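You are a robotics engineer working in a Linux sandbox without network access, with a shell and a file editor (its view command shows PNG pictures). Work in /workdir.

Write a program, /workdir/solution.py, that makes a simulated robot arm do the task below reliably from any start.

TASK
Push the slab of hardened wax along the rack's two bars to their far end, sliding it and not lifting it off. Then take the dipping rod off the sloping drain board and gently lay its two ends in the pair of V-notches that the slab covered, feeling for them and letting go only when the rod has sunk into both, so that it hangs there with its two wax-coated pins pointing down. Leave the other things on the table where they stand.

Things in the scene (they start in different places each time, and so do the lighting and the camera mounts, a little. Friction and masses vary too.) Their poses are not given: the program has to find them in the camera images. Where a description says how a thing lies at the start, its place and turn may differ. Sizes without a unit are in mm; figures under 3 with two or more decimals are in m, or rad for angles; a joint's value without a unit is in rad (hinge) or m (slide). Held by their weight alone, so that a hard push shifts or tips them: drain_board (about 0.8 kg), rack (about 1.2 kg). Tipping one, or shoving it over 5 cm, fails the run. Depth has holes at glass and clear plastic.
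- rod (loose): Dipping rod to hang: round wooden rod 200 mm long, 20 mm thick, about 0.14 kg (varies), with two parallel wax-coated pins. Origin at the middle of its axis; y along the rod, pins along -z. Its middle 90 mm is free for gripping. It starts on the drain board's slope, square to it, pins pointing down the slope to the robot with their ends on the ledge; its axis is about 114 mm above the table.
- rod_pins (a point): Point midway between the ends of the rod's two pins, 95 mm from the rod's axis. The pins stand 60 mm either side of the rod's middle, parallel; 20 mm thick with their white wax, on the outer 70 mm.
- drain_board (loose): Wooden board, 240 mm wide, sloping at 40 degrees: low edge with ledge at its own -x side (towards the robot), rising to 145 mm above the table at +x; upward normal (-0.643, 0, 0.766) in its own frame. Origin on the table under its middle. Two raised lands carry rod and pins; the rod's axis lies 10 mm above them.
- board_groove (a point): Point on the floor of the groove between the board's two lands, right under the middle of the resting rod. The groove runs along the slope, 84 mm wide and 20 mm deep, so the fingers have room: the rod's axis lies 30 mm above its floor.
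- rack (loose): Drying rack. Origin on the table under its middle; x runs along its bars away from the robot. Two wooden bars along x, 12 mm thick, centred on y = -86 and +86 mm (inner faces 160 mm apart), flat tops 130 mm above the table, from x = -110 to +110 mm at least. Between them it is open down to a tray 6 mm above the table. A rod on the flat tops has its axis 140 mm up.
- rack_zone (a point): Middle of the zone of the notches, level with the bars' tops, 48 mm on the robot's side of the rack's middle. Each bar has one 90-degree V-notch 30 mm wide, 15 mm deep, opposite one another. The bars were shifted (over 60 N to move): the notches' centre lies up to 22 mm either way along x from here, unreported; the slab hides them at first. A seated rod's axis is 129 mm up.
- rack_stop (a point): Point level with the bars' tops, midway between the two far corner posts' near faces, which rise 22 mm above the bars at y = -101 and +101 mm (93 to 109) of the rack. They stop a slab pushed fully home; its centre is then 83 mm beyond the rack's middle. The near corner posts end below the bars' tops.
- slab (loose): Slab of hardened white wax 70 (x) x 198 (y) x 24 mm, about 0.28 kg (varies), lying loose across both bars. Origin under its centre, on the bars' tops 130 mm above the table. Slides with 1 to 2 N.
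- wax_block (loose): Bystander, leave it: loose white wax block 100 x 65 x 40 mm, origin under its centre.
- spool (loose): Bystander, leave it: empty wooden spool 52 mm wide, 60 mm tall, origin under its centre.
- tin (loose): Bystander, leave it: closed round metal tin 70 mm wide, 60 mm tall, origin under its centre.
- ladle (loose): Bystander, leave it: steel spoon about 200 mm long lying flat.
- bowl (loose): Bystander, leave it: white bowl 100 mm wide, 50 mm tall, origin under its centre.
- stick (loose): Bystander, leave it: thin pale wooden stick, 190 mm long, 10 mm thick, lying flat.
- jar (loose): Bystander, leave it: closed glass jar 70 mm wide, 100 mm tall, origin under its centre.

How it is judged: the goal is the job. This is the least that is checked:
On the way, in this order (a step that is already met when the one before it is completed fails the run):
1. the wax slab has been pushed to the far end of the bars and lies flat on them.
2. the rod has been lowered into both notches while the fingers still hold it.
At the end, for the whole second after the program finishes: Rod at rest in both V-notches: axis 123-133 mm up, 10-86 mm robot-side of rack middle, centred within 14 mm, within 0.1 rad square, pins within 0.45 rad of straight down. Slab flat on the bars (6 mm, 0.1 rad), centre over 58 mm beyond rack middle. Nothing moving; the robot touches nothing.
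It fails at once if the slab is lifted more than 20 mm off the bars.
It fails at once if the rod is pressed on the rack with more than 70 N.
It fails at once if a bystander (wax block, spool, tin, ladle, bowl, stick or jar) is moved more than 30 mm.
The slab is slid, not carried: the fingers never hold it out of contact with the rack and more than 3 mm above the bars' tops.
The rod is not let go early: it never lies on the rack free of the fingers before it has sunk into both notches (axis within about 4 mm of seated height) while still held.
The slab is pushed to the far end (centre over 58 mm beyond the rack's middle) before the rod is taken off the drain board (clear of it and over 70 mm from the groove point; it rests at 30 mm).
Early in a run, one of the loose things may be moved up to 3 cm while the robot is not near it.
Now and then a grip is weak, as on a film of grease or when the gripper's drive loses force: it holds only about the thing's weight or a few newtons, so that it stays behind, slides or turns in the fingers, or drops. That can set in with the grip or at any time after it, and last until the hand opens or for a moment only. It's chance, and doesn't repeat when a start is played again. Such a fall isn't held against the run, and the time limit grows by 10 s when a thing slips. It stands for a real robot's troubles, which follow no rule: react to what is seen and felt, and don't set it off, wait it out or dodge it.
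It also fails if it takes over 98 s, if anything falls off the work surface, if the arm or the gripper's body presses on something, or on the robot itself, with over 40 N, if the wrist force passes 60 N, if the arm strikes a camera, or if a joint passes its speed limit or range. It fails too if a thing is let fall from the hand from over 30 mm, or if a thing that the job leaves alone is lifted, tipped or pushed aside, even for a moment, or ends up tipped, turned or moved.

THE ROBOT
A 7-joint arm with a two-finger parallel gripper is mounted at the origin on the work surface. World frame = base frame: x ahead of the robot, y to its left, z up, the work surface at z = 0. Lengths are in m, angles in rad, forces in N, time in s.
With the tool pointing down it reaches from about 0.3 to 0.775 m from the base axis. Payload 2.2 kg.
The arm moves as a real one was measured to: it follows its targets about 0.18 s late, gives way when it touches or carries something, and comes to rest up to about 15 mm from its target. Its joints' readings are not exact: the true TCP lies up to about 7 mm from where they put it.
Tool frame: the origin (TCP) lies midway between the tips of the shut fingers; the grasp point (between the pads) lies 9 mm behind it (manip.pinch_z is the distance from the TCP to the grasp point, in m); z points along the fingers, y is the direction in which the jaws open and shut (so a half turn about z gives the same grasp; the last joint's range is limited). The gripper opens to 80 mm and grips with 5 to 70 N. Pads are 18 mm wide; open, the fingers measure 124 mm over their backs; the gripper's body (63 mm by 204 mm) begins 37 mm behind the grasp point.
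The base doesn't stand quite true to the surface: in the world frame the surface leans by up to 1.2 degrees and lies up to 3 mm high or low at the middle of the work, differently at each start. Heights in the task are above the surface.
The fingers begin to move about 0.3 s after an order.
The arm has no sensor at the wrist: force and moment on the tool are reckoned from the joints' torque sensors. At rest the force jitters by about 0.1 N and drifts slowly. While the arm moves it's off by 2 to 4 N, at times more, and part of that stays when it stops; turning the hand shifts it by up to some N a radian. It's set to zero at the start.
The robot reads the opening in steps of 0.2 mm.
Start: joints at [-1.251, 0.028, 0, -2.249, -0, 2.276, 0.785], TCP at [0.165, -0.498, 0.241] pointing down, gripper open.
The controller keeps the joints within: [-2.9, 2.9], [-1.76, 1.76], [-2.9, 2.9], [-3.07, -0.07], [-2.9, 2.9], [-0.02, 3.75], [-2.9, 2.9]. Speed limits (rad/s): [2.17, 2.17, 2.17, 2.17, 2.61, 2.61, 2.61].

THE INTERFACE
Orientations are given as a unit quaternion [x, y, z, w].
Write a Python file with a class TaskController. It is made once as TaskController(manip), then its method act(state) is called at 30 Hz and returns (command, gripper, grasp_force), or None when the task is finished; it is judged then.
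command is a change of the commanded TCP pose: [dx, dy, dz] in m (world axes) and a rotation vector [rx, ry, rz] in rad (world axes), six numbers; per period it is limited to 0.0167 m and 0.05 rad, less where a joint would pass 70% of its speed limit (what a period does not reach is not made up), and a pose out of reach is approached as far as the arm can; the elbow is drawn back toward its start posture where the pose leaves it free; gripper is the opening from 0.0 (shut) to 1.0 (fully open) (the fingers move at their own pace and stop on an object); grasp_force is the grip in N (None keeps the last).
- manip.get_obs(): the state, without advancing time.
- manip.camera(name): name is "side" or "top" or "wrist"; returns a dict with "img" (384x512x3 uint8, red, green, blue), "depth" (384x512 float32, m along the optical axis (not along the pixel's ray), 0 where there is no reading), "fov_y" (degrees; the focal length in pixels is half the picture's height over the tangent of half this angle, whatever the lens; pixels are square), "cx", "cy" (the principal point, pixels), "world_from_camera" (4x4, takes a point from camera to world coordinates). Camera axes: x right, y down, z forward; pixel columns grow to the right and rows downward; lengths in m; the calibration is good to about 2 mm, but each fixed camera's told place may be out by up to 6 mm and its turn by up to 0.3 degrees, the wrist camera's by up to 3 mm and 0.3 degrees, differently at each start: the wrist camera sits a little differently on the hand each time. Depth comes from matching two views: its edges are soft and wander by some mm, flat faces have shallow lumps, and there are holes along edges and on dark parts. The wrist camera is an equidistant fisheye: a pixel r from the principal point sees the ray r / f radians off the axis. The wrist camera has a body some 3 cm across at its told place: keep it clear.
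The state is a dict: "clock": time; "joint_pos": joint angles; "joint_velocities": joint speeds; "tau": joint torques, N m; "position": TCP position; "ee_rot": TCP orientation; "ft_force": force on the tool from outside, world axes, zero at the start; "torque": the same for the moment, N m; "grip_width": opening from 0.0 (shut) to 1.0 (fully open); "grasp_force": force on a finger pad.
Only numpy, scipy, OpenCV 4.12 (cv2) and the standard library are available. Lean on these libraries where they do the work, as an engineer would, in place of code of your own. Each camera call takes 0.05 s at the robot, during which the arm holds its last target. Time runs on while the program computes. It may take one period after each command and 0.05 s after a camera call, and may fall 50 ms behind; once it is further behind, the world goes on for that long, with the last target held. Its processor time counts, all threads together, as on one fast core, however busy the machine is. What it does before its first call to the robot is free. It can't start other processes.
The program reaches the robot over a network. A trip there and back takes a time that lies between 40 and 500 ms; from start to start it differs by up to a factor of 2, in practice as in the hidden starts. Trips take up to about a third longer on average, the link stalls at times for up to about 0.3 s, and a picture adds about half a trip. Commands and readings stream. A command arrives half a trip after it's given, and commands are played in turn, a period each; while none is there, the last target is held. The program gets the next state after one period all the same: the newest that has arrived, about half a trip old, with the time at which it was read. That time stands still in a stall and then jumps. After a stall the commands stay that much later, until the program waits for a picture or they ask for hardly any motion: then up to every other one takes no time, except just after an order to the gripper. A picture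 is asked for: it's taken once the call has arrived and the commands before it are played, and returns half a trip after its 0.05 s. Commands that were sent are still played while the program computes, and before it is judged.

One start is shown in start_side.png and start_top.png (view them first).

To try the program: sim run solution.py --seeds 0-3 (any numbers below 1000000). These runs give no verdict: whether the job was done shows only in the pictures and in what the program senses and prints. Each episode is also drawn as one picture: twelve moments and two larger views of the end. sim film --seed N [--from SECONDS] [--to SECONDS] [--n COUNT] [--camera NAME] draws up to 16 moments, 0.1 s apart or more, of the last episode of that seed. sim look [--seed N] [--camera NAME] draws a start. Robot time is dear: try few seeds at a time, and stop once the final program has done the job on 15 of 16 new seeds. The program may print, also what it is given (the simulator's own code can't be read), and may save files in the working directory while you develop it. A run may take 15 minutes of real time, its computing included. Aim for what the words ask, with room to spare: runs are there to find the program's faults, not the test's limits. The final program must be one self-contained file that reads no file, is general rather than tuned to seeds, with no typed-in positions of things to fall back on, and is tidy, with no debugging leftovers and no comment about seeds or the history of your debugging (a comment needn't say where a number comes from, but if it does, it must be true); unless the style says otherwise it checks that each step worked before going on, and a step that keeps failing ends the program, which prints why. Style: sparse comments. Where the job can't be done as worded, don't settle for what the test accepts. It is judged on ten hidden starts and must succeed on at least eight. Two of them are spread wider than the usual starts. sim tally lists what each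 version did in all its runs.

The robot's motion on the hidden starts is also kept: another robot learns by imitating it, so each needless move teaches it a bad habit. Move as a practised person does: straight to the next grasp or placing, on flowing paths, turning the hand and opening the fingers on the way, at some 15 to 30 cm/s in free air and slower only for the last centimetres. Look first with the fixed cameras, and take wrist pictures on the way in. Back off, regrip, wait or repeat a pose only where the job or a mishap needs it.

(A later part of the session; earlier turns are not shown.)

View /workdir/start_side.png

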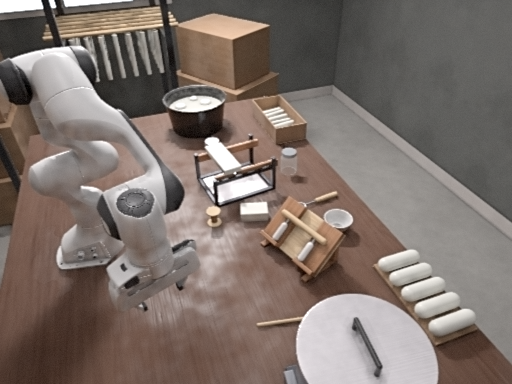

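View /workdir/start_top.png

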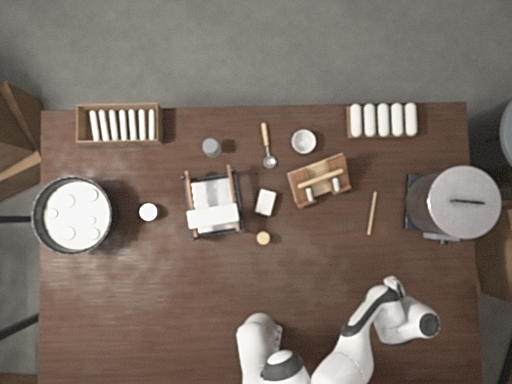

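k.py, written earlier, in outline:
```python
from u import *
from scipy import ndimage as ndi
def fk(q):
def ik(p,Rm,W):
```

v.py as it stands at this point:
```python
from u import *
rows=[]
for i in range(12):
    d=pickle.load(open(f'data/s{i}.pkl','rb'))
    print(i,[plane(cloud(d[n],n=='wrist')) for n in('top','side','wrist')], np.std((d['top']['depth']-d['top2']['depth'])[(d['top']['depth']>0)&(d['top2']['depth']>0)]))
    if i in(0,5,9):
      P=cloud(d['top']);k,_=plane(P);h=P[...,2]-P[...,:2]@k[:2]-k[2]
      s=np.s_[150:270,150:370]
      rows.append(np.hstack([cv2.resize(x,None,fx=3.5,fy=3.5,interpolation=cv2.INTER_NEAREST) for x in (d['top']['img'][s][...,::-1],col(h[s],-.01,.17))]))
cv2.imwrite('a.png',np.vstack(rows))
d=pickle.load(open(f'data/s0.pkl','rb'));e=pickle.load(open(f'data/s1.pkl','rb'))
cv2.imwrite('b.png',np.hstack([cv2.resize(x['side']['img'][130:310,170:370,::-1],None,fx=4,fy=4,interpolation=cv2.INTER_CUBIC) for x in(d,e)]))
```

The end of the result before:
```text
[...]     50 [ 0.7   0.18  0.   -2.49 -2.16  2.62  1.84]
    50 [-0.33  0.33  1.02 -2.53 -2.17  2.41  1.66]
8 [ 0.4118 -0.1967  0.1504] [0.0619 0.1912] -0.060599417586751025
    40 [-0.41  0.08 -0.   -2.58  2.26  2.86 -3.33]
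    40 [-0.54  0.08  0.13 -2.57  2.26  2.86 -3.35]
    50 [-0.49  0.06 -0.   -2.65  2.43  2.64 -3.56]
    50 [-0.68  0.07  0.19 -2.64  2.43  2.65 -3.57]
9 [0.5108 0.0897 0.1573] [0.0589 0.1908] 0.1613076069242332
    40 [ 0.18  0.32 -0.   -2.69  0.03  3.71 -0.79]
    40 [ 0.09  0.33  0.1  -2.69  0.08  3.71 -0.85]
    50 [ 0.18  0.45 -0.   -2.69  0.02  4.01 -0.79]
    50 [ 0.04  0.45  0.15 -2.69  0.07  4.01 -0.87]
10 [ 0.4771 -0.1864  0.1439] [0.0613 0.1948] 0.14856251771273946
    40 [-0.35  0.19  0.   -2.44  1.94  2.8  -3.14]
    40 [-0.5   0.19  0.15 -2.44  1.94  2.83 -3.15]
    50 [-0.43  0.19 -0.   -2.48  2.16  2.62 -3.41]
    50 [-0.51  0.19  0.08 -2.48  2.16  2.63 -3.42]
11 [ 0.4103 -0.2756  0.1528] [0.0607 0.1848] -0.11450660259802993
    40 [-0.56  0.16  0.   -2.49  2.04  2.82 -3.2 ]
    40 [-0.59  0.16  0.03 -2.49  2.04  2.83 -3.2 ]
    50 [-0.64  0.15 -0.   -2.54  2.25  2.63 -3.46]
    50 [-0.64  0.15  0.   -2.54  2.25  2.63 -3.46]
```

```bash
cd /workdir; cat > k2.py <<'E'
from k import *
def ikA(p,Rm):
    q=np.array([np.arctan2(p[1],p[0]),.3,0,-2.7,0,3.6,-.785])
    for i in range(100):
        a,b,J=fk(q);e=np.r_[p-a,R.from_matrix(Rm@b.T).as_rotvec()];J[:,2]=0
        dq=J.T@np.linalg.solve(J@J.T+1e-5*np.eye(6),e);q+=dq*min(1,.1/abs(dq).max())
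    return q,np.linalg.svd(fk(q)[2])[1][-1]
for x,y,yaw in [(.43,-.2,.06),(.43,.139,-.03),(.42,-.264,-.19),(.516,.21,-.08),(.446,.3,-.16),(.457,-.12,-.03),(.41,.306,.12),(.477,-.186,.15),(.38,.1,0)]:
    print(x,y,yaw)
    for t in (20,30,35,40,45): 
        q,s=ikA(np.array([x,y,.125]),hand(yaw,np.radians(t)));print('  ',t,q.round(2),round(s,3))
E
python3 k2.py
cat > ex.py <<'E'
import numpy as np, pickle, cv2
from scipy import ndimage as ndi
from scipy.spatial.transform import Rotation as R
E
sed -n '/^def cloud/,$p' u.py >> ex.py; cat >> ex.py <<'E'
def hand(yaw,t,spin): return R.from_euler('z',yaw)*R.from_euler('y',-t)*R.from_euler('z',spin)*R.from_euler('x',np.pi)
class TaskController:
    def __init__(s,m): s.m=m;s.g=s.run();s.log=[];s.pics=[];s.grip=1
    def act(s,st):
        s.st=st
        c=next(s.g,None)
        if c is None:
            pickle.dump((s.log,s.pics),open('data/ex_%s.pkl'%s.tag,'wb'));return None
        s.log.append((st,s.p.copy(),s.R.as_quat(),s.grip))
        return c,s.grip,20
    def go(s,x,T,wait=0.):
        a=s.x.copy();x=np.array(x,float);n=int(T*30)
        for i in range(1,n+1+int(wait*30)):
            u=min(1,i/n);u=u*u*(3-2*u);s.x=a+(x-a)*u
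            Rn=hand(*s.x[3:]);c=np.r_[s.x[:3]-s.p,(Rn*s.R.inv()).as_rotvec()];s.p=s.x[:3].copy();s.R=Rn
            yield c
    def pic(s,n): s.pics.append((n,s.m.camera('wrist'),s.st))
    def run(s):
        c=s.m.camera('top');s.tag='%08x'%int(abs(c['world_from_camera'][0,3])*1e7);print(s.tag)
        P=cloud(c);k,_=plane(P);h=P[...,2]-P[...,:2]@k[:2]-k[2]
        L,n=ndi.label((h>.143)&(h<.168)&(c['img'].min(2)>150))
        for j in range(1,n+1):
            p=P[L==j]
            if len(p)<300: continue
            w,v=np.linalg.eigh(np.cov(p[:,:2].T));e=np.sqrt(12*w)
            if abs(e[0]-.07)<.02 and abs(e[1]-.198)<.03: S=p.mean(0)[:2];sy=np.arctan(v[1,0]/v[0,0])
        L,n=ndi.label((h>.095)&(h<.168))
        for j in range(1,n+1):
            p=P[L==j]
            if len(p)<300: continue
            w,v=np.linalg.eigh(np.cov(p[:,:2].T));e=np.sqrt(12*w)
            if abs(e[0]-.07)<.03 and abs(e[1]-.235)<.03: B=p.mean(0)[:2];by=np.arctan(v[1,0]/v[0,0])
        print(S,sy,B,by)
        s.p=s.st['position'].copy();s.R=R.from_quat(s.st['ee_rot']);M=s.R.as_matrix()
        s.x=np.r_[s.p,0,0,np.arctan2(M[1,0],M[0,0])]
        u=np.array([np.cos(sy),np.sin(sy)]);b=np.array([np.cos(by),np.sin(by)]);H=np.pi/2
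        yield from s.go([*(S-.03*u),.30,sy,0,0],2.2,.8);s.pic('rack_hi')
        yield from s.go([*(S-.065*u),.21,sy,0,0],1,.8);s.pic('rack_lo')
        yield from s.go([*(S+.04*u),.25,sy,0,0],1,.8);s.pic('rack_mid')
        s.grip=.5
        yield from s.go([*(B-.02*b),.26,by,0,H],2.2,.8);s.pic('board_hi')
        yield from s.go([*(B-.025*b),.18,by,0,H],1,.8);s.pic('board_lo')
        s.grip=.25
        yield from s.go([*(B-.025*b),.27,by,0,H],1)
        az=np.arctan2(S[1],S[0])
        yield from s.go([*S,.27,az,0,H],2)
        yield from s.go([*S,.25,az,.7,H],1.5,.5)
        yield from s.go([*S,.21,sy,.7,H],1.5,.8);s.pic('rack_tilt')
        yield from s.go([*S,.21,sy,1.,H],1,.8)
E
sim run ex.py --seeds 0-1
```

```text
0.43 -0.2 0.06
   20 [-0.62  0.36  0.   -2.14 -2.59  3.57  1.19] 0.115
   30 [-0.79  0.29  0.   -2.48 -1.59  3.53  0.03] 0.04
   35 [-0.8   0.3   0.   -2.6  -1.2   3.62 -0.38] 0.063
   40 [-0.8   0.33  0.   -2.65 -1.02  3.75 -0.58] 0.091
   45 [-0.8   0.39  0.   -2.68 -0.92  3.88 -0.7 ] 0.115
0.43 0.139 -0.03
   20 [ 0.48  0.28  0.   -2.24  2.63  3.49 -2.95] 0.093
   30 [ 0.62  0.18  0.   -2.72  1.02  3.5  -1.2 ] 0.044
   35 [ 0.6   0.22  0.   -2.79  0.77  3.65 -0.95] 0.079
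   40 [ 0.59  0.27  0.   -2.81  0.67  3.8  -0.84] 0.108
   45 [ 0.59  0.34  0.   -2.82  0.61  3.95 -0.77] 0.129
0.42 -0.264 -0.19
   20 [-0.84  0.31  0.   -2.57 -1.2   3.32 -0.18] 0.022
   30 [-0.87  0.29  0.   -2.48 -1.42  3.47  0.01] 0.028
   35 [-0.85  0.3   0.   -2.61 -0.95  3.59 -0.45] 0.067
   40 [-0.84  0.33  0.   -2.66 -0.78  3.73 -0.62] 0.101
   45 [-0.84  0.39  0.   -2.68 -0.7   3.87 -0.71] 0.127
0.516 0.21 -0.08
   20 [ 0.65  0.41  0.   -2.45  1.2   3.33 -1.36] 0.029
   30 [ 0.64  0.48  0.   -2.04  2.12  3.54 -2.29] 0.074
   35 [ 0.69  0.45  0.   -2.24  1.54  3.55 -1.65] 0.045
   40 [ 0.7   0.46  0.   -2.35  1.18  3.65 -1.27] 0.073
   45 [ 0.69  0.49  0.   -2.4   1.    3.77 -1.08] 0.104
0.446 0.3 -0.16
   20 [ 0.77  0.56  0.   -1.81  2.65  3.76 -2.61] 0.148
   30 [ 0.89  0.52  0.   -1.99  2.18  3.7  -2.07] 0.109
   35 [ 0.94  0.52  0.   -2.09  1.93  3.72 -1.76] 0.094
   40 [ 0.97  0.54  0.   -2.17  1.7   3.77 -1.5 ] 0.094
   45 [ 0.99  0.56  0.   -2.22  1.54  3.84 -1.3 ] 0.105
0.457 -0.12 -0.03
   20 [-0.48  0.23  0.   -2.66 -1.    3.29 -0.22] 0.025
   30 [-0.48  0.19  0.   -2.72 -0.73  3.47 -0.48] 0.053
   35 [-0.45  0.23  0.   -2.77 -0.53  3.62 -0.66] 0.094
   40 [-0.44  0.28  0.   -2.79 -0.45  3.78 -0.74] 0.124
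   45 [-0.44  0.35  0.   -2.8  -0.41  3.93 -0.79] 0.145
0.41 0.306 0.12
   20 [ 0.8   0.45  0.   -1.98  2.66  3.63 -2.84] 0.139
   30 [ 0.96  0.39  0.   -2.26  1.88  3.54 -1.92] 0.054
   35 [ 0.99  0.38  0.   -2.42  1.42  3.6  -1.41] 0.056
   40 [ 0.99  0.4   0.   -2.5   1.16  3.71 -1.14] 0.082
   45 [ 0.99  0.44  0.   -2.53  1.03  3.83 -0.99] 0.109
0.477 -0.186 0.15
   20 [-0.54  0.45  0.   -1.97 -2.66  3.63  1.27] 0.139
   30 [-0.69  0.39  0.   -2.26 -1.88  3.54  0.36] 0.054
   35 [-0.72  0.38  0.   -2.41 -1.42  3.6  -0.15] 0.056
   40 [-0.72  0.4   0.   -2.49 -1.16  3.71 -0.43] 0.082
   45 [-0.73  0.44  0.   -2.53 -1.03  3.83 -0.58] 0.109
0.38 0.1 0
   20 [ 0.48  0.13  0.   -2.48  2.5   3.41 -2.85] 0.044
   30 [ 0.52  0.06  0.   -2.97  0.64  3.57 -0.92] 0.062
   35 [ 0.51  0.12  0.   -3.01  0.52  3.74 -0.8 ] 0.091
   40 [ 0.51  0.2   0.   -3.02  0.46  3.91 -0.73] 0.11
   45 [ 0.51  0.3   0.   -3.02  0.44  4.08 -0.68] 0.121
seed 0: ran (23.08 s)
  peaks (forces smoothed over 0.04 s; joint_speed as a share of its limit): {'wrist_N': 0.84, 'joint_speed': 0.69}
  printed:
    004979f7
    [ 0.42982532 -0.20091481] 0.05961867145245565 [0.51482704 0.07782505] -0.4296378219792348
seed 1: ran (22.94 s)
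  peaks (forces smoothed over 0.04 s; joint_speed as a share of its limit): {'wrist_N': 1.3, 'joint_speed': 0.68}
  printed:
    004ae32a
    [0.42924208 0.13900043] -0.032608210847425476 [ 0.48139464 -0.16109864] 0.42050174547820257
seed 0 drawn, picture: /workdir/pics/film_14_0.png
seed 1 drawn, picture: /workdir/pics/film_14_1.png
2 run
```

```bash
cd /workdir; mv data/ex_004979f7.pkl data/ex0.pkl; mv data/ex_004ae32a.pkl data/ex1.pkl; cat > v.py <<'E'
from k import *
for s in (0,1):
    log,pics=pickle.load(open(f'data/ex{s}.pkl','rb'))
    for i,(st,p,q,g) in enumerate(log):
        if i%10==0 or i==len(log)-1: print(i,'%.2f'%st['clock'],p.round(3),((st['position']-p)*1e3).round(1),(R.from_quat(st['ee_rot'])*R.from_quat(q).inv()).as_rotvec().round(3),st['joint_pos'].round(2),st['ft_force'].round(1),'%.2f'%st['grip_width'])
    ims=[c['img'][...,::-1] for n,c,_ in pics];hs=[col(cloud(c,1)[...,2],-.01,.18) for n,c,_ in pics]
    cv2.imwrite('ab'[s]+'.png',np.vstack([np.hstack(x) for x in(ims[:3],hs[:3],ims[3:],hs[3:])]))
E
python3 v.py
```

View /workdir/a.png

View /workdir/pics/film_14_1.png

```text
0 0.00 [ 0.165 -0.499  0.242] [-0.2 -0.2 -0. ] [-0.002 -0.001 -0.001] [-1.25  0.03  0.   -2.25 -0.    2.28  0.79] [0. 0. 0.] 1.00
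10 0.46 [ 0.183 -0.477  0.246] [-16.2 -21.5  -4.3] [-0.002 -0.001 -0.095] [-1.25  0.03  0.   -2.25  0.    2.28  0.79] [-2.4 -1.7 -0.7] 1.00
20 0.79 [ 0.221 -0.428  0.256] [-28.5 -52.5 -12.1] [ 0.002  0.001 -0.216] [-1.22  0.    0.03 -2.27 -0.    2.27  0.75] [-2.1  0.8 -0.3] 1.00
30 1.12 [ 0.272 -0.364  0.268] [-34.4 -65.  -13. ] [-0.001  0.009 -0.27 ] [-1.15 -0.09  0.08 -2.35  0.    2.25  0.65] [-3.3  0.1 -0.4] 1.00
40 1.46 [ 0.324 -0.298  0.281] [-35.  -64.6 -12.1] [-0.012  0.017 -0.275] [-1.04 -0.19  0.14 -2.42  0.01  2.23  0.52] [-4.7 -1.8 -1. ] 1.00
50 1.79 [ 0.369 -0.242  0.292] [-28.1 -52.9  -9.8] [-0.017  0.014 -0.237] [-0.9  -0.25  0.19 -2.44  0.03  2.19  0.4 ] [-7.5 -1.6 -1.4] 1.00
60 2.12 [ 0.396 -0.208  0.299] [-16.9 -30.4  -8.8] [-0.022  0.011 -0.151] [-0.78 -0.27  0.22 -2.44  0.04  2.17  0.31] [-9.8 -2.9 -3.2] 1.00
70 2.46 [ 0.4   -0.203  0.3  ] [-1.6 -4.4 -6.1] [-0.025  0.008 -0.042] [-0.71 -0.28  0.23 -2.43  0.04  2.17  0.26] [-9.3 -3.4 -1.1] 1.00
80 2.79 [ 0.4   -0.203  0.3  ] [ 0.8 -0.7 -4.8] [-0.022  0.005 -0.024] [-0.69 -0.28  0.22 -2.43  0.04  2.17  0.25] [-8.9 -4.3 -1.4] 1.00
90 3.12 [ 0.4   -0.203  0.3  ] [ 1.  -0.4 -3.9] [-0.016  0.002 -0.024] [-0.66 -0.28  0.19 -2.43  0.04  2.17  0.25] [-7.5 -4.4 -2.4] 1.00
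100 3.62 [ 0.389 -0.203  0.273] [11.7  0.7 23.6] [-0.011 -0.002 -0.023] [-0.64 -0.28  0.17 -2.43  0.04  2.17  0.25] [-9.3 -4.7 -1.6] 1.00
110 3.95 [ 0.372 -0.204  0.229] [17.4  1.3 43.3] [ 0.     0.007 -0.029] [-0.63 -0.27  0.15 -2.48  0.04  2.21  0.24] [-10.5  -3.9   0.3] 1.00
120 4.28 [ 0.365 -0.205  0.21 ] [ 9.3  1.1 19.1] [ 0.008  0.008 -0.032] [-0.62 -0.23  0.12 -2.58  0.04  2.34  0.23] [-9.2 -3.4 -1.5] 1.00
130 4.62 [ 0.365 -0.205  0.21 ] [2.9 1.4 2.8] [ 0.008  0.008 -0.031] [-0.61 -0.21  0.11 -2.61  0.04  2.39  0.22] [-9.9 -4.3  0.7] 1.00
140 4.95 [ 0.365 -0.205  0.21 ] [3.3 1.5 3. ] [ 0.008  0.007 -0.028] [-0.6  -0.21  0.1  -2.61  0.04  2.39  0.22] [-9.9 -4.1 -0.1] 1.00
150 5.45 [ 0.379 -0.204  0.216] [-11.2   0.6  -2.4] [ 0.008  0.006 -0.026] [-0.59 -0.21  0.09 -2.61  0.03  2.39  0.22] [-10.3  -4.9   0.3] 1.00
160 5.78 [ 0.428 -0.201  0.234] [-47.2   0.9 -14.5] [ 0.    -0.009 -0.006] [-0.57 -0.21  0.09 -2.59  0.03  2.39  0.22] [-10.8  -3.4  -1.6] 1.00
170 6.12 [ 0.467 -0.199  0.249] [-39.9   1.4  -8.7] [-0.001 -0.025  0.007] [-0.53 -0.14  0.1  -2.45  0.03  2.34  0.26] [-10.1  -4.1  -2.3] 1.00
180 6.45 [ 0.47  -0.199  0.25 ] [-7.3  3.   0.6] [ 0.004 -0.02   0.008] [-0.51 -0.06  0.1  -2.33  0.02  2.29  0.3 ] [-10.   -3.6  -0.4] 1.00
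190 6.78 [ 0.47  -0.199  0.25 ] [-3.   2.8 -0.3] [ 0.007 -0.016  0.008] [-0.5  -0.04  0.1  -2.31  0.02  2.28  0.3 ] [-11.3  -2.9  -0.8] 1.00
200 7.28 [ 0.47  -0.197  0.25 ] [-3.   1.5 -0.2] [ 0.007 -0.016  0.002] [-0.49 -0.04  0.09 -2.31  0.02  2.28  0.3 ] [-11.1  -2.3  -1.3] 1.00
210 7.61 [ 0.472 -0.17   0.251] [ -4.2 -21.7  -1.3] [ 0.007 -0.014 -0.092] [-0.48 -0.04  0.09 -2.31  0.02  2.28  0.3 ] [-9.4 -3.7 -1.4] 0.99
220 7.94 [ 0.477 -0.119  0.253] [  0.6 -43.2  -3.6] [ 0.007 -0.007 -0.197] [-0.43 -0.04  0.1  -2.31  0.02  2.28  0.28] [-11.4  -7.1  -1.7] 0.60
230 8.28 [ 0.483 -0.056  0.255] [  6.6 -52.8  -4.8] [ 0.006 -0.001 -0.237] [-0.36 -0.05  0.13 -2.32  0.02  2.27  0.19] [-10.5  -6.9   0.7] 0.50
240 8.61 [0.489 0.007 0.257] [  6.4 -50.6  -4. ] [ 0.001 -0.001 -0.235] [-0.27 -0.07  0.18 -2.33  0.02  2.26  0.08] [-10.9  -9.6  -1.4] 0.50
250 8.94 [0.494 0.057 0.259] [  3.1 -39.2  -4.9] [-0.002 -0.003 -0.195] [-0.17 -0.07  0.21 -2.33  0.02  2.26 -0.03] [-12.5 -11.2  -0.6] 0.50
260 9.28 [0.496 0.084 0.26 ] [ -2.3 -19.5  -4.8] [-0.003 -0.005 -0.118] [-0.1  -0.07  0.23 -2.33  0.02  2.26 -0.11] [ -9.7 -11.2   0.8] 0.50
270 9.61 [0.497 0.086 0.26 ] [-2.7  0.8 -1.2] [-0.001 -0.013 -0.038] [-0.06 -0.07  0.23 -2.32  0.02  2.26 -0.15] [-10.  -13.4  -0.8] 0.50
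280 9.94 [0.497 0.086 0.26 ] [-2.6  1.2 -0.9] [-0.    -0.013 -0.03 ] [-0.04 -0.07  0.21 -2.32  0.02  2.26 -0.16] [ -9.1 -14.9   0.7] 0.50
290 10.49 [0.497 0.086 0.258] [-2.6  1.4  1.6] [ 0.002 -0.012 -0.029] [-0.01 -0.07  0.18 -2.32  0.02  2.26 -0.16] [ -9.1 -14.3   0.1] 0.50
300 10.82 [0.495 0.087 0.228] [-1.3  0.9 28.7] [ 0.003 -0.007 -0.029] [ 0.01 -0.07  0.17 -2.32  0.02  2.26 -0.16] [ -9.6 -13.1   2. ] 0.50
310 11.16 [0.493 0.088 0.191] [ 2.9  1.6 37.1] [ 0.006  0.006 -0.024] [ 0.02 -0.01  0.15 -2.33  0.01  2.32 -0.16] [ -9.5 -11.5  -2.5] 0.50
320 11.49 [0.492 0.088 0.18 ] [ 2.4  1.9 10.3] [ 0.008  0.011 -0.016] [ 0.04  0.06  0.14 -2.36  0.    2.41 -0.16] [ -9.6 -11.7  -1.7] 0.50
330 11.82 [0.492 0.088 0.18 ] [2.5 2.3 2. ] [ 0.008  0.011 -0.015] [ 0.05  0.08  0.12 -2.36  0.    2.43 -0.16] [ -8.  -12.1   0.1] 0.50
340 12.16 [0.492 0.088 0.18 ] [2.6 2.3 2. ] [ 0.007  0.011 -0.015] [ 0.07  0.08  0.11 -2.36  0.    2.43 -0.16] [ -7.7 -12.2  -0.5] 0.50
350 12.66 [0.492 0.088 0.199] [  2.6   2.2 -17.5] [ 0.006  0.011 -0.014] [ 0.08  0.08  0.1  -2.36  0.    2.43 -0.16] [ -7.7 -11.7  -0.3] 0.50
360 12.99 [0.492 0.088 0.243] [  3.3   2.  -46.1] [ 0.005  0.    -0.014] [ 0.09  0.05  0.09 -2.36  0.    2.41 -0.16] [ -9.1 -12.6  -2.7] 0.28
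370 13.32 [0.492 0.088 0.27 ] [  3.1   1.2 -26.7] [-0.001 -0.007 -0.014] [ 0.1  -0.04  0.08 -2.33  0.    2.29 -0.16] [-11.4 -12.8  -0.2] 0.25
380 13.66 [0.488 0.071 0.27 ] [ 5.7 17.9 -3.7] [-0.004 -0.01  -0.014] [ 0.1  -0.08  0.07 -2.31  0.    2.24 -0.16] [ -8.9 -13.8  -2.2] 0.25
390 13.99 [0.477 0.02  0.27 ] [17.9 49.4 -3.5] [-0.002 -0.003 -0.025] [ 0.1  -0.08  0.04 -2.31  0.    2.23 -0.19] [-9.3 -9.2 -0.1] 0.25
400 14.32 [ 0.463 -0.049  0.27 ] [25.7 62.6 -2.6] [ 0.003  0.002 -0.031] [ 0.06 -0.11 -0.03 -2.34 -0.    2.23 -0.29] [ -8.7 -11.8  -2. ] 0.25
410 14.66 [ 0.447 -0.119  0.27 ] [24.8 60.1 -1.7] [ 0.002  0.003 -0.034] [-0.01 -0.15 -0.11 -2.38 -0.02  2.23 -0.43] [ -8.  -10.2  -1.9] 0.25
420 14.99 [ 0.435 -0.175  0.27 ] [19.7 46.2 -1.6] [ 0.002  0.002 -0.035] [-0.1  -0.16 -0.18 -2.39 -0.03  2.23 -0.56] [ -9.8 -11.4   0.3] 0.25
430 15.32 [ 0.43  -0.201  0.27 ] [ 8.1 22.  -2.2] [ 0.006  0.002 -0.034] [-0.17 -0.16 -0.22 -2.39 -0.04  2.23 -0.67] [ -9.4 -11.2  -0.8] 0.25
440 15.66 [ 0.43  -0.201  0.268] [ 0.6  4.3 -0. ] [ 0.038  0.066 -0.03 ] [-0.21 -0.16 -0.22 -2.39 -0.04  2.23 -0.72] [ -6.3 -11.3  -2.5] 0.25
450 15.99 [ 0.43  -0.201  0.262] [11.5 -1.1  4.4] [ 0.085  0.163 -0.026] [-0.23 -0.17 -0.2  -2.42 -0.04  2.35 -0.72] [-10.1 -11.2  -1. ] 0.25
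460 16.32 [ 0.43  -0.201  0.256] [14.  -4.6  3.1] [ 0.095  0.189 -0.01 ] [-0.27 -0.21 -0.17 -2.57 -0.07  2.65 -0.72] [-11.1 -12.1  -0.5] 0.25
470 16.66 [ 0.43  -0.201  0.251] [ 9.6 -4.2  0.2] [0.074 0.16  0.004] [-0.32 -0.24 -0.14 -2.73 -0.12  2.98 -0.7 ] [ -8.9 -12.   -3.3] 0.25
480 16.99 [ 0.43  -0.201  0.25 ] [ 4.7 -1.4  2.8] [0.019 0.049 0.004] [-0.44 -0.23 -0.03 -2.83 -0.16  3.24 -0.67] [ -6.4 -14.4  -3.1] 0.25
490 17.32 [ 0.43  -0.201  0.25 ] [ 2.  -0.4  0.7] [-0.     0.016  0.005] [-0.5  -0.22  0.03 -2.85 -0.16  3.32 -0.67] [ -7.5 -13.5  -3.5] 0.25
500 17.66 [ 0.43  -0.201  0.246] [ 2.2 -0.4  5. ] [-0.001  0.015 -0.047] [-0.51 -0.22  0.03 -2.85 -0.16  3.32 -0.67] [ -8.1 -15.   -4.4] 0.25
510 17.99 [ 0.43  -0.201  0.235] [ 0.3 -2.6 14.1] [-0.01   0.014 -0.142] [-0.39 -0.22 -0.13 -2.85 -0.26  3.33 -0.66] [ -6.2 -12.6  -0.9] 0.25
520 18.32 [ 0.43  -0.201  0.222] [-6.5 -0.  15.1] [-0.007  0.012 -0.195] [-0.02 -0.21 -0.6  -2.85 -0.54  3.36 -0.6 ] [ -6.4 -16.5  -2.7] 0.25
530 18.66 [ 0.43  -0.201  0.212] [-5.  -0.5 11.2] [-0.002  0.016 -0.22 ] [ 0.41 -0.21 -1.1  -2.82 -0.72  3.38 -0.59] [ -7.1 -12.8  -3.9] 0.25
540 18.99 [ 0.43  -0.201  0.21 ] [-1.9 -0.8  5.1] [-0.017  0.013 -0.142] [ 0.69 -0.27 -1.4  -2.8  -0.72  3.36 -0.74] [ -5.2 -15.4  -3.7] 0.25
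550 19.32 [ 0.43  -0.201  0.21 ] [-0.9 -1.6  3.9] [-0.017  0.013 -0.107] [ 0.73 -0.31 -1.44 -2.8  -0.66  3.34 -0.85] [ -5.9 -13.7  -3.7] 0.25
560 19.66 [ 0.43  -0.201  0.21 ] [ 0.7 -5.1  4. ] [-0.022  0.014 -0.107] [ 0.74 -0.32 -1.44 -2.8  -0.59  3.33 -0.91] [ -4.8 -11.7  -2. ] 0.25
570 20.21 [ 0.43  -0.201  0.21 ] [ 2.  -5.9  4.3] [-0.025  0.093 -0.106] [ 0.74 -0.32 -1.42 -2.8  -0.51  3.33 -0.98] [ -5.3 -13.   -2.4] 0.25
580 20.54 [ 0.43  -0.201  0.21 ] [ 3.6 -5.8  7.7] [-0.021  0.152 -0.103] [ 0.83 -0.35 -1.52 -2.83 -0.46  3.45 -1.06] [ -3.4 -14.5  -4. ] 0.25
590 20.88 [ 0.43  -0.201  0.21 ] [ 1.4 -5.2  9.7] [-0.008  0.095 -0.096] [ 0.98 -0.44 -1.7  -2.86 -0.44  3.63 -1.18] [ -5.  -14.6  -3.8] 0.25
600 21.21 [ 0.43  -0.201  0.21 ] [ 0.5 -2.6  7.3] [ 0.013  0.037 -0.085] [ 1.03 -0.52 -1.77 -2.87 -0.41  3.69 -1.27] [ -4.5 -14.1  -1.9] 0.25
610 21.53 [ 0.43  -0.201  0.21 ] [ 0.8 -2.8  6.5] [ 0.015  0.032 -0.084] [ 1.03 -0.54 -1.77 -2.87 -0.39  3.69 -1.3 ] [ -4.4 -12.9  -3.1] 0.25
614 21.68 [ 0.43  -0.201  0.21 ] [ 0.6 -3.1  6. ] [ 0.015  0.033 -0.084] [ 1.03 -0.55 -1.77 -2.88 -0.38  3.69 -1.31] [ -3.7 -13.1  -4.5] 0.25
0 0.00 [ 0.165 -0.498  0.242] [-0.2 -0.4 -0. ] [-0.002 -0.001 -0.001] [-1.25  0.03  0.   -2.25  0.    2.28  0.79] [0. 0. 0.] 1.00
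10 0.45 [ 0.183 -0.451  0.246] [-15.7 -46.6  -4.4] [-0.001 -0.001 -0.087] [-1.25  0.03  0.   -2.25 -0.    2.28  0.79] [-0.8  0.9  1. ] 1.00
20 0.78 [ 0.221 -0.346  0.256] [ -26.  -106.6  -13.4] [ 0.01   0.008 -0.198] [-1.21 -0.06  0.04 -2.35 -0.    2.28  0.78] [-0.3  1.4 -0.2] 1.00
30 1.12 [ 0.272 -0.208  0.268] [ -27.6 -131.8  -11.7] [ 0.006  0.025 -0.243] [-1.07 -0.3   0.13 -2.56  0.03  2.24  0.76] [ 2.6  2.  -0.8] 1.00
40 1.45 [ 0.324 -0.066  0.281] [ -27.1 -126.3   -9. ] [ 0.002  0.026 -0.233] [-0.82 -0.55  0.25 -2.72  0.15  2.15  0.75] [ 2.9  3.4 -0.5] 1.00
50 1.78 [0.368 0.056 0.292] [ -30.3 -103.8   -9.5] [-0.013  0.007 -0.18 ] [-0.53 -0.65  0.39 -2.74  0.25  2.1   0.81] [ 2.6  5.2 -0.1] 1.00
60 2.12 [0.395 0.13  0.299] [-30.  -64.9  -2.6] [-0.028 -0.017 -0.104] [-0.32 -0.6   0.49 -2.65  0.27  2.1   0.9 ] [2.3 4.5 0. ] 1.00
70 2.45 [0.399 0.14  0.3  ] [-10.9  -9.6   1.1] [-0.001 -0.007 -0.01 ] [-0.21 -0.46  0.51 -2.53  0.25  2.12  0.95] [ 3.   7.9 -0.7] 1.00
80 2.78 [0.399 0.14  0.3  ] [-4.8 -2.4 -1. ] [0.003 0.005 0.005] [-0.16 -0.41  0.47 -2.51  0.22  2.12  0.97] [ 1.3  8.2 -1.2] 1.00
90 3.12 [0.399 0.14  0.3  ] [-4.7 -2.4  0.3] [0.003 0.005 0.006] [-0.1  -0.4   0.41 -2.51  0.19  2.12  0.99] [ 1.2  8.2 -0.5] 1.00
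100 3.61 [0.389 0.14  0.273] [ 6.1 -1.6 26.5] [0.006 0.007 0.006] [-0.04 -0.39  0.36 -2.51  0.17  2.13  1.02] [ 2.5  8.7 -0.5] 1.00
110 3.94 [0.372 0.141 0.229] [17.   0.9 42.4] [0.009 0.012 0.006] [ 0.01 -0.36  0.33 -2.56  0.16  2.2   1.04] [4.1 7.2 2.1] 1.00
120 4.28 [0.364 0.141 0.21 ] [ 8.3  1.4 18. ] [0.007 0.016 0.006] [ 0.06 -0.32  0.31 -2.66  0.15  2.33  1.06] [2.7 7.7 0.6] 1.00
130 4.61 [0.364 0.141 0.21 ] [1.9 1.  2.7] [0.006 0.015 0.006] [ 0.1  -0.31  0.28 -2.69  0.14  2.38  1.08] [ 2.5  6.3 -0.5] 1.00
140 4.94 [0.364 0.141 0.21 ] [2.2 0.9 3.7] [0.007 0.013 0.006] [ 0.13 -0.31  0.25 -2.69  0.12  2.38  1.09] [3.  6.5 0.4] 1.00
150 5.42 [0.379 0.141 0.216] [-12.3   1.5  -1.2] [0.007 0.012 0.005] [ 0.16 -0.31  0.21 -2.69  0.11  2.38  1.1 ] [2.7 7.3 1.3] 1.00
160 5.76 [0.427 0.139 0.234] [-48.3  -1.  -14.2] [ 0.006 -0.004  0.005] [ 0.17 -0.29  0.19 -2.67  0.08  2.38  1.1 ] [2.2 6.  0.3] 1.00
170 6.09 [0.466 0.138 0.249] [-40.3   0.2  -9.3] [ 0.011 -0.02  -0.004] [ 0.17 -0.2   0.15 -2.52  0.05  2.35  1.1 ] [ 2.4  7.9 -0.6] 1.00
180 6.42 [0.469 0.138 0.25 ] [-7.5 -0.1 -0.3] [ 0.012 -0.013 -0.014] [ 0.17 -0.11  0.12 -2.4   0.03  2.3   1.1 ] [2.1 8.3 0. ] 1.00
190 6.76 [0.469 0.138 0.25 ] [-3.4  0.4 -1.1] [ 0.011 -0.007 -0.014] [ 0.17 -0.1   0.11 -2.38  0.03  2.29  1.1 ] [3.6 7.3 0.4] 1.00
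200 7.25 [0.469 0.136 0.25 ] [-3.4  2.4 -1. ] [ 0.012 -0.007 -0.024] [ 0.19 -0.1   0.1  -2.38  0.02  2.29  1.1 ] [3.9 7.7 0.3] 1.00
210 7.58 [0.469 0.107 0.251] [-2.  27.8 -2. ] [ 0.008 -0.006 -0.193] [ 0.19 -0.1   0.08 -2.38  0.02  2.29  1.07] [2.5 8.4 0.4] 0.99
220 7.92 [0.468 0.052 0.253] [ 5.4 52.3 -4.2] [ 0.005 -0.001 -0.348] [ 0.19 -0.1   0.02 -2.38  0.01  2.28  0.81] [ 0.9  7.9 -0.1] 0.60
230 8.25 [ 0.466 -0.016  0.255] [12.6 62.4 -5.1] [-0.     0.001 -0.431] [ 0.17 -0.11 -0.07 -2.39 -0.01  2.28  0.34] [-1.  11.4  0.5] 0.50
240 8.58 [ 0.465 -0.083  0.257] [12.5 59.1 -4. ] [-0.002 -0.002 -0.436] [ 0.12 -0.13 -0.17 -2.39 -0.03  2.27 -0.23] [-1.4 11.6 -0.4] 0.50
250 8.92 [ 0.464 -0.138  0.259] [ 5.6 48.  -6.1] [ 0.001 -0.001 -0.363] [ 0.07 -0.13 -0.25 -2.39 -0.04  2.27 -0.8 ] [-4.9 11.9 -0.4] 0.50
260 9.25 [ 0.463 -0.167  0.26 ] [-0.7 28.2 -2.3] [ 0.004 -0.013 -0.209] [ 0.01 -0.13 -0.3  -2.38 -0.04  2.27 -1.25] [-6.  10.8 -0.2] 0.50
270 9.58 [ 0.463 -0.169  0.26 ] [-2.9  5.9  0.2] [-0.001 -0.016 -0.051] [-0.03 -0.12 -0.31 -2.36 -0.04  2.27 -1.47] [-6.8 11.5  0.8] 0.50
280 9.92 [ 0.463 -0.169  0.26 ] [-2.4  4.4 -0.6] [-0.005 -0.014 -0.026] [-0.06 -0.11 -0.28 -2.36 -0.04  2.27 -1.49] [-8.2 10.1  0.4] 0.50
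290 10.41 [ 0.463 -0.169  0.258] [-2.5  3.9  2. ] [-0.009 -0.012 -0.023] [-0.1  -0.11 -0.24 -2.36 -0.04  2.27 -1.5 ] [-6.5  8.9  0.4] 0.50
300 10.74 [ 0.461 -0.17   0.228] [-1.6  4.1 28.2] [-0.01  -0.004 -0.022] [-0.12 -0.1  -0.22 -2.36 -0.04  2.27 -1.5 ] [-4.9  8.5  1.3] 0.50
310 11.07 [ 0.459 -0.171  0.191] [ 2.7  1.4 36.2] [-0.018  0.009 -0.019] [-0.14 -0.04 -0.2  -2.37 -0.04  2.33 -1.51] [-5.6 10.2  1.4] 0.50
320 11.41 [ 0.459 -0.171  0.18 ] [ 2.1  0.5 10.5] [-0.018  0.015 -0.017] [-0.17  0.03 -0.18 -2.4  -0.03  2.42 -1.52] [-6.1  9.5  1.5] 0.50
330 11.74 [ 0.459 -0.171  0.18 ] [ 2.1 -0.1  2.1] [-0.018  0.015 -0.017] [-0.19  0.05 -0.17 -2.4  -0.02  2.44 -1.52] [-5.6  9.2 -0.4] 0.50
340 12.07 [ 0.459 -0.171  0.18 ] [ 2.2 -0.1  2.1] [-0.017  0.015 -0.017] [-0.2   0.05 -0.15 -2.4  -0.02  2.44 -1.52] [-5.8  8.4 -0.4] 0.50
350 12.57 [ 0.459 -0.171  0.199] [  2.3  -0.  -17.4] [-0.017  0.015 -0.017] [-0.22  0.05 -0.13 -2.4  -0.02  2.44 -1.52] [-6.1  8.5  0.4] 0.50
360 12.90 [ 0.459 -0.171  0.243] [  3.    0.2 -46.3] [-0.016  0.005 -0.018] [-0.23  0.02 -0.12 -2.4  -0.02  2.42 -1.52] [-4.5 10.3 -2.5] 0.28
370 13.23 [ 0.459 -0.171  0.27 ] [  3.1   0.9 -26.9] [-0.011 -0.004 -0.019] [-0.24 -0.07 -0.11 -2.36 -0.02  2.3  -1.52] [-6.2 10.4 -0.2] 0.25
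380 13.57 [ 0.457 -0.152  0.27 ] [  3.8 -16.8  -3.9] [-0.01  -0.006 -0.012] [-0.25 -0.11 -0.09 -2.34 -0.02  2.24 -1.52] [-5.5  9.5 -0.2] 0.25
390 13.90 [ 0.452 -0.098  0.27 ] [ 12.6 -52.6  -3.4] [-0.012  0.002  0.028] [-0.26 -0.11 -0.05 -2.35 -0.02  2.23 -1.5 ] [-7.8  9.2 -1.4] 0.25
400 14.23 [ 0.445 -0.024  0.27 ] [ 18.6 -67.8  -2.7] [-0.012  0.005  0.043] [-0.22 -0.16  0.03 -2.39 -0.01  2.23 -1.38] [-6.7  9.2  0.3] 0.25
410 14.57 [0.438 0.052 0.27 ] [ 18.3 -64.7  -1.8] [-0.011  0.004  0.047] [-0.14 -0.21  0.11 -2.44  0.02  2.23 -1.22] [-5.3  8.6 -0.6] 0.25
420 14.90 [0.432 0.112 0.27 ] [ 15.2 -49.3  -1.5] [-0.011  0.001  0.043] [-0.06 -0.23  0.19 -2.46  0.04  2.23 -1.04] [-6.8 10.6 -0.1] 0.25
430 15.23 [0.429 0.139 0.27 ] [  6.7 -22.4  -2.5] [-0.014  0.001  0.031] [ 0.02 -0.23  0.24 -2.46  0.05  2.23 -0.91] [-6.  10.3 -2.4] 0.25
440 15.57 [0.429 0.139 0.268] [ 1.1 -2.8 -0.5] [-0.038  0.069  0.019] [ 0.06 -0.23  0.25 -2.46  0.05  2.23 -0.85] [-6.   8.9 -1.6] 0.25
450 15.90 [0.429 0.139 0.262] [11.9  0.9  4.2] [-0.071  0.173  0.013] [ 0.09 -0.23  0.22 -2.49  0.06  2.35 -0.85] [-8.  10.4 -2.2] 0.25
460 16.23 [0.429 0.139 0.256] [14.5  4.2  3.1] [-0.075  0.201 -0.002] [ 0.13 -0.29  0.19 -2.64  0.09  2.64 -0.85] [-7.2  9.6  0.8] 0.25
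470 16.57 [0.429 0.139 0.251] [10.9  5.4  1.5] [-0.045  0.151 -0.015] [ 0.21 -0.31  0.14 -2.8   0.13  3.01 -0.86] [-7.9  8.8 -1.7] 0.25
480 16.90 [0.429 0.139 0.25 ] [3.6 2.9 2.2] [-0.002  0.037 -0.014] [ 0.32 -0.3   0.04 -2.91  0.16  3.27 -0.89] [-7.4  9.5 -2.5] 0.25
490 17.23 [0.429 0.139 0.25 ] [2.2 2.8 0.5] [ 0.008  0.017 -0.014] [ 0.36 -0.29  0.01 -2.92  0.16  3.32 -0.89] [-8.2 10.2 -0.8] 0.25
500 17.57 [0.429 0.139 0.246] [2.3 2.7 4.8] [0.009 0.016 0.022] [ 0.36 -0.29  0.01 -2.92  0.16  3.32 -0.89] [-8.2 10.1 -1. ] 0.25
510 17.90 [0.429 0.139 0.235] [ 1.1  5.1 12.1] [0.017 0.015 0.079] [ 0.28 -0.28  0.12 -2.92  0.25  3.34 -0.89] [-7.2  9.4 -0.6] 0.25
520 18.23 [0.429 0.139 0.222] [-4.1  3.9 11.5] [0.019 0.013 0.089] [ 0.04 -0.25  0.47 -2.92  0.47  3.38 -0.9 ] [-7.1  8.5 -0.6] 0.25
530 18.57 [0.429 0.139 0.212] [-8.3  0.8  6.4] [0.007 0.01  0.061] [-0.32 -0.23  0.93 -2.9   0.73  3.41 -0.94] [-6.8  9.3 -2.3] 0.25
540 18.90 [0.429 0.139 0.21 ] [-4.8  0.2 -3.4] [-0.006  0.018  0.027] [-0.62 -0.23  1.25 -2.87  0.81  3.42 -0.94] [-6.5  9.1 -1. ] 0.25
550 19.23 [0.429 0.139 0.21 ] [-3.3 -1.2 -6.1] [0.002 0.021 0.006] [-0.68 -0.23  1.31 -2.86  0.8   3.42 -0.92] [-6.4  8.9 -0.9] 0.25
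560 19.57 [0.429 0.139 0.21 ] [-1.9  1.3 -5.7] [0.009 0.019 0.007] [-0.68 -0.23  1.31 -2.86  0.77  3.42 -0.88] [-6.   8.6 -2.2] 0.25
570 20.07 [0.429 0.139 0.21 ] [ 0.2  3.3 -4.6] [0.017 0.091 0.008] [-0.69 -0.23  1.31 -2.86  0.73  3.42 -0.85] [-8.5  8.7 -3.8] 0.25
580 20.40 [0.429 0.139 0.21 ] [4.3 3.8 2.4] [0.004 0.128 0.003] [-0.88 -0.23  1.51 -2.88  0.67  3.58 -0.76] [-6.3 11.6 -4.1] 0.25
590 20.73 [0.429 0.139 0.21 ] [ 5.8 10.5  2.6] [0.035 0.114 0.039] [-1.1  -0.32  1.65 -2.93  0.31  3.73 -0.41] [-8.3  9.6 -1.2] 0.25
600 21.07 [0.429 0.139 0.21 ] [ 4.4  8.3 -0.3] [0.016 0.082 0.013] [-1.1  -0.55  1.61 -2.95  0.03  3.73 -0.06] [-6.6  9.2 -2.6] 0.25
610 21.40 [0.429 0.139 0.21 ] [5.4 6.4 1.3] [ 0.012  0.068 -0.002] [-1.1  -0.59  1.61 -2.95  0.03  3.73 -0.02] [-6.1 11.2 -3.7] 0.25
614 21.53 [0.429 0.139 0.21 ] [5.4 6.3 1.4] [ 0.013  0.068 -0.003] [-1.1  -0.59  1.61 -2.95  0.03  3.73 -0.02] [-6.2 11.5 -3.2] 0.25
```

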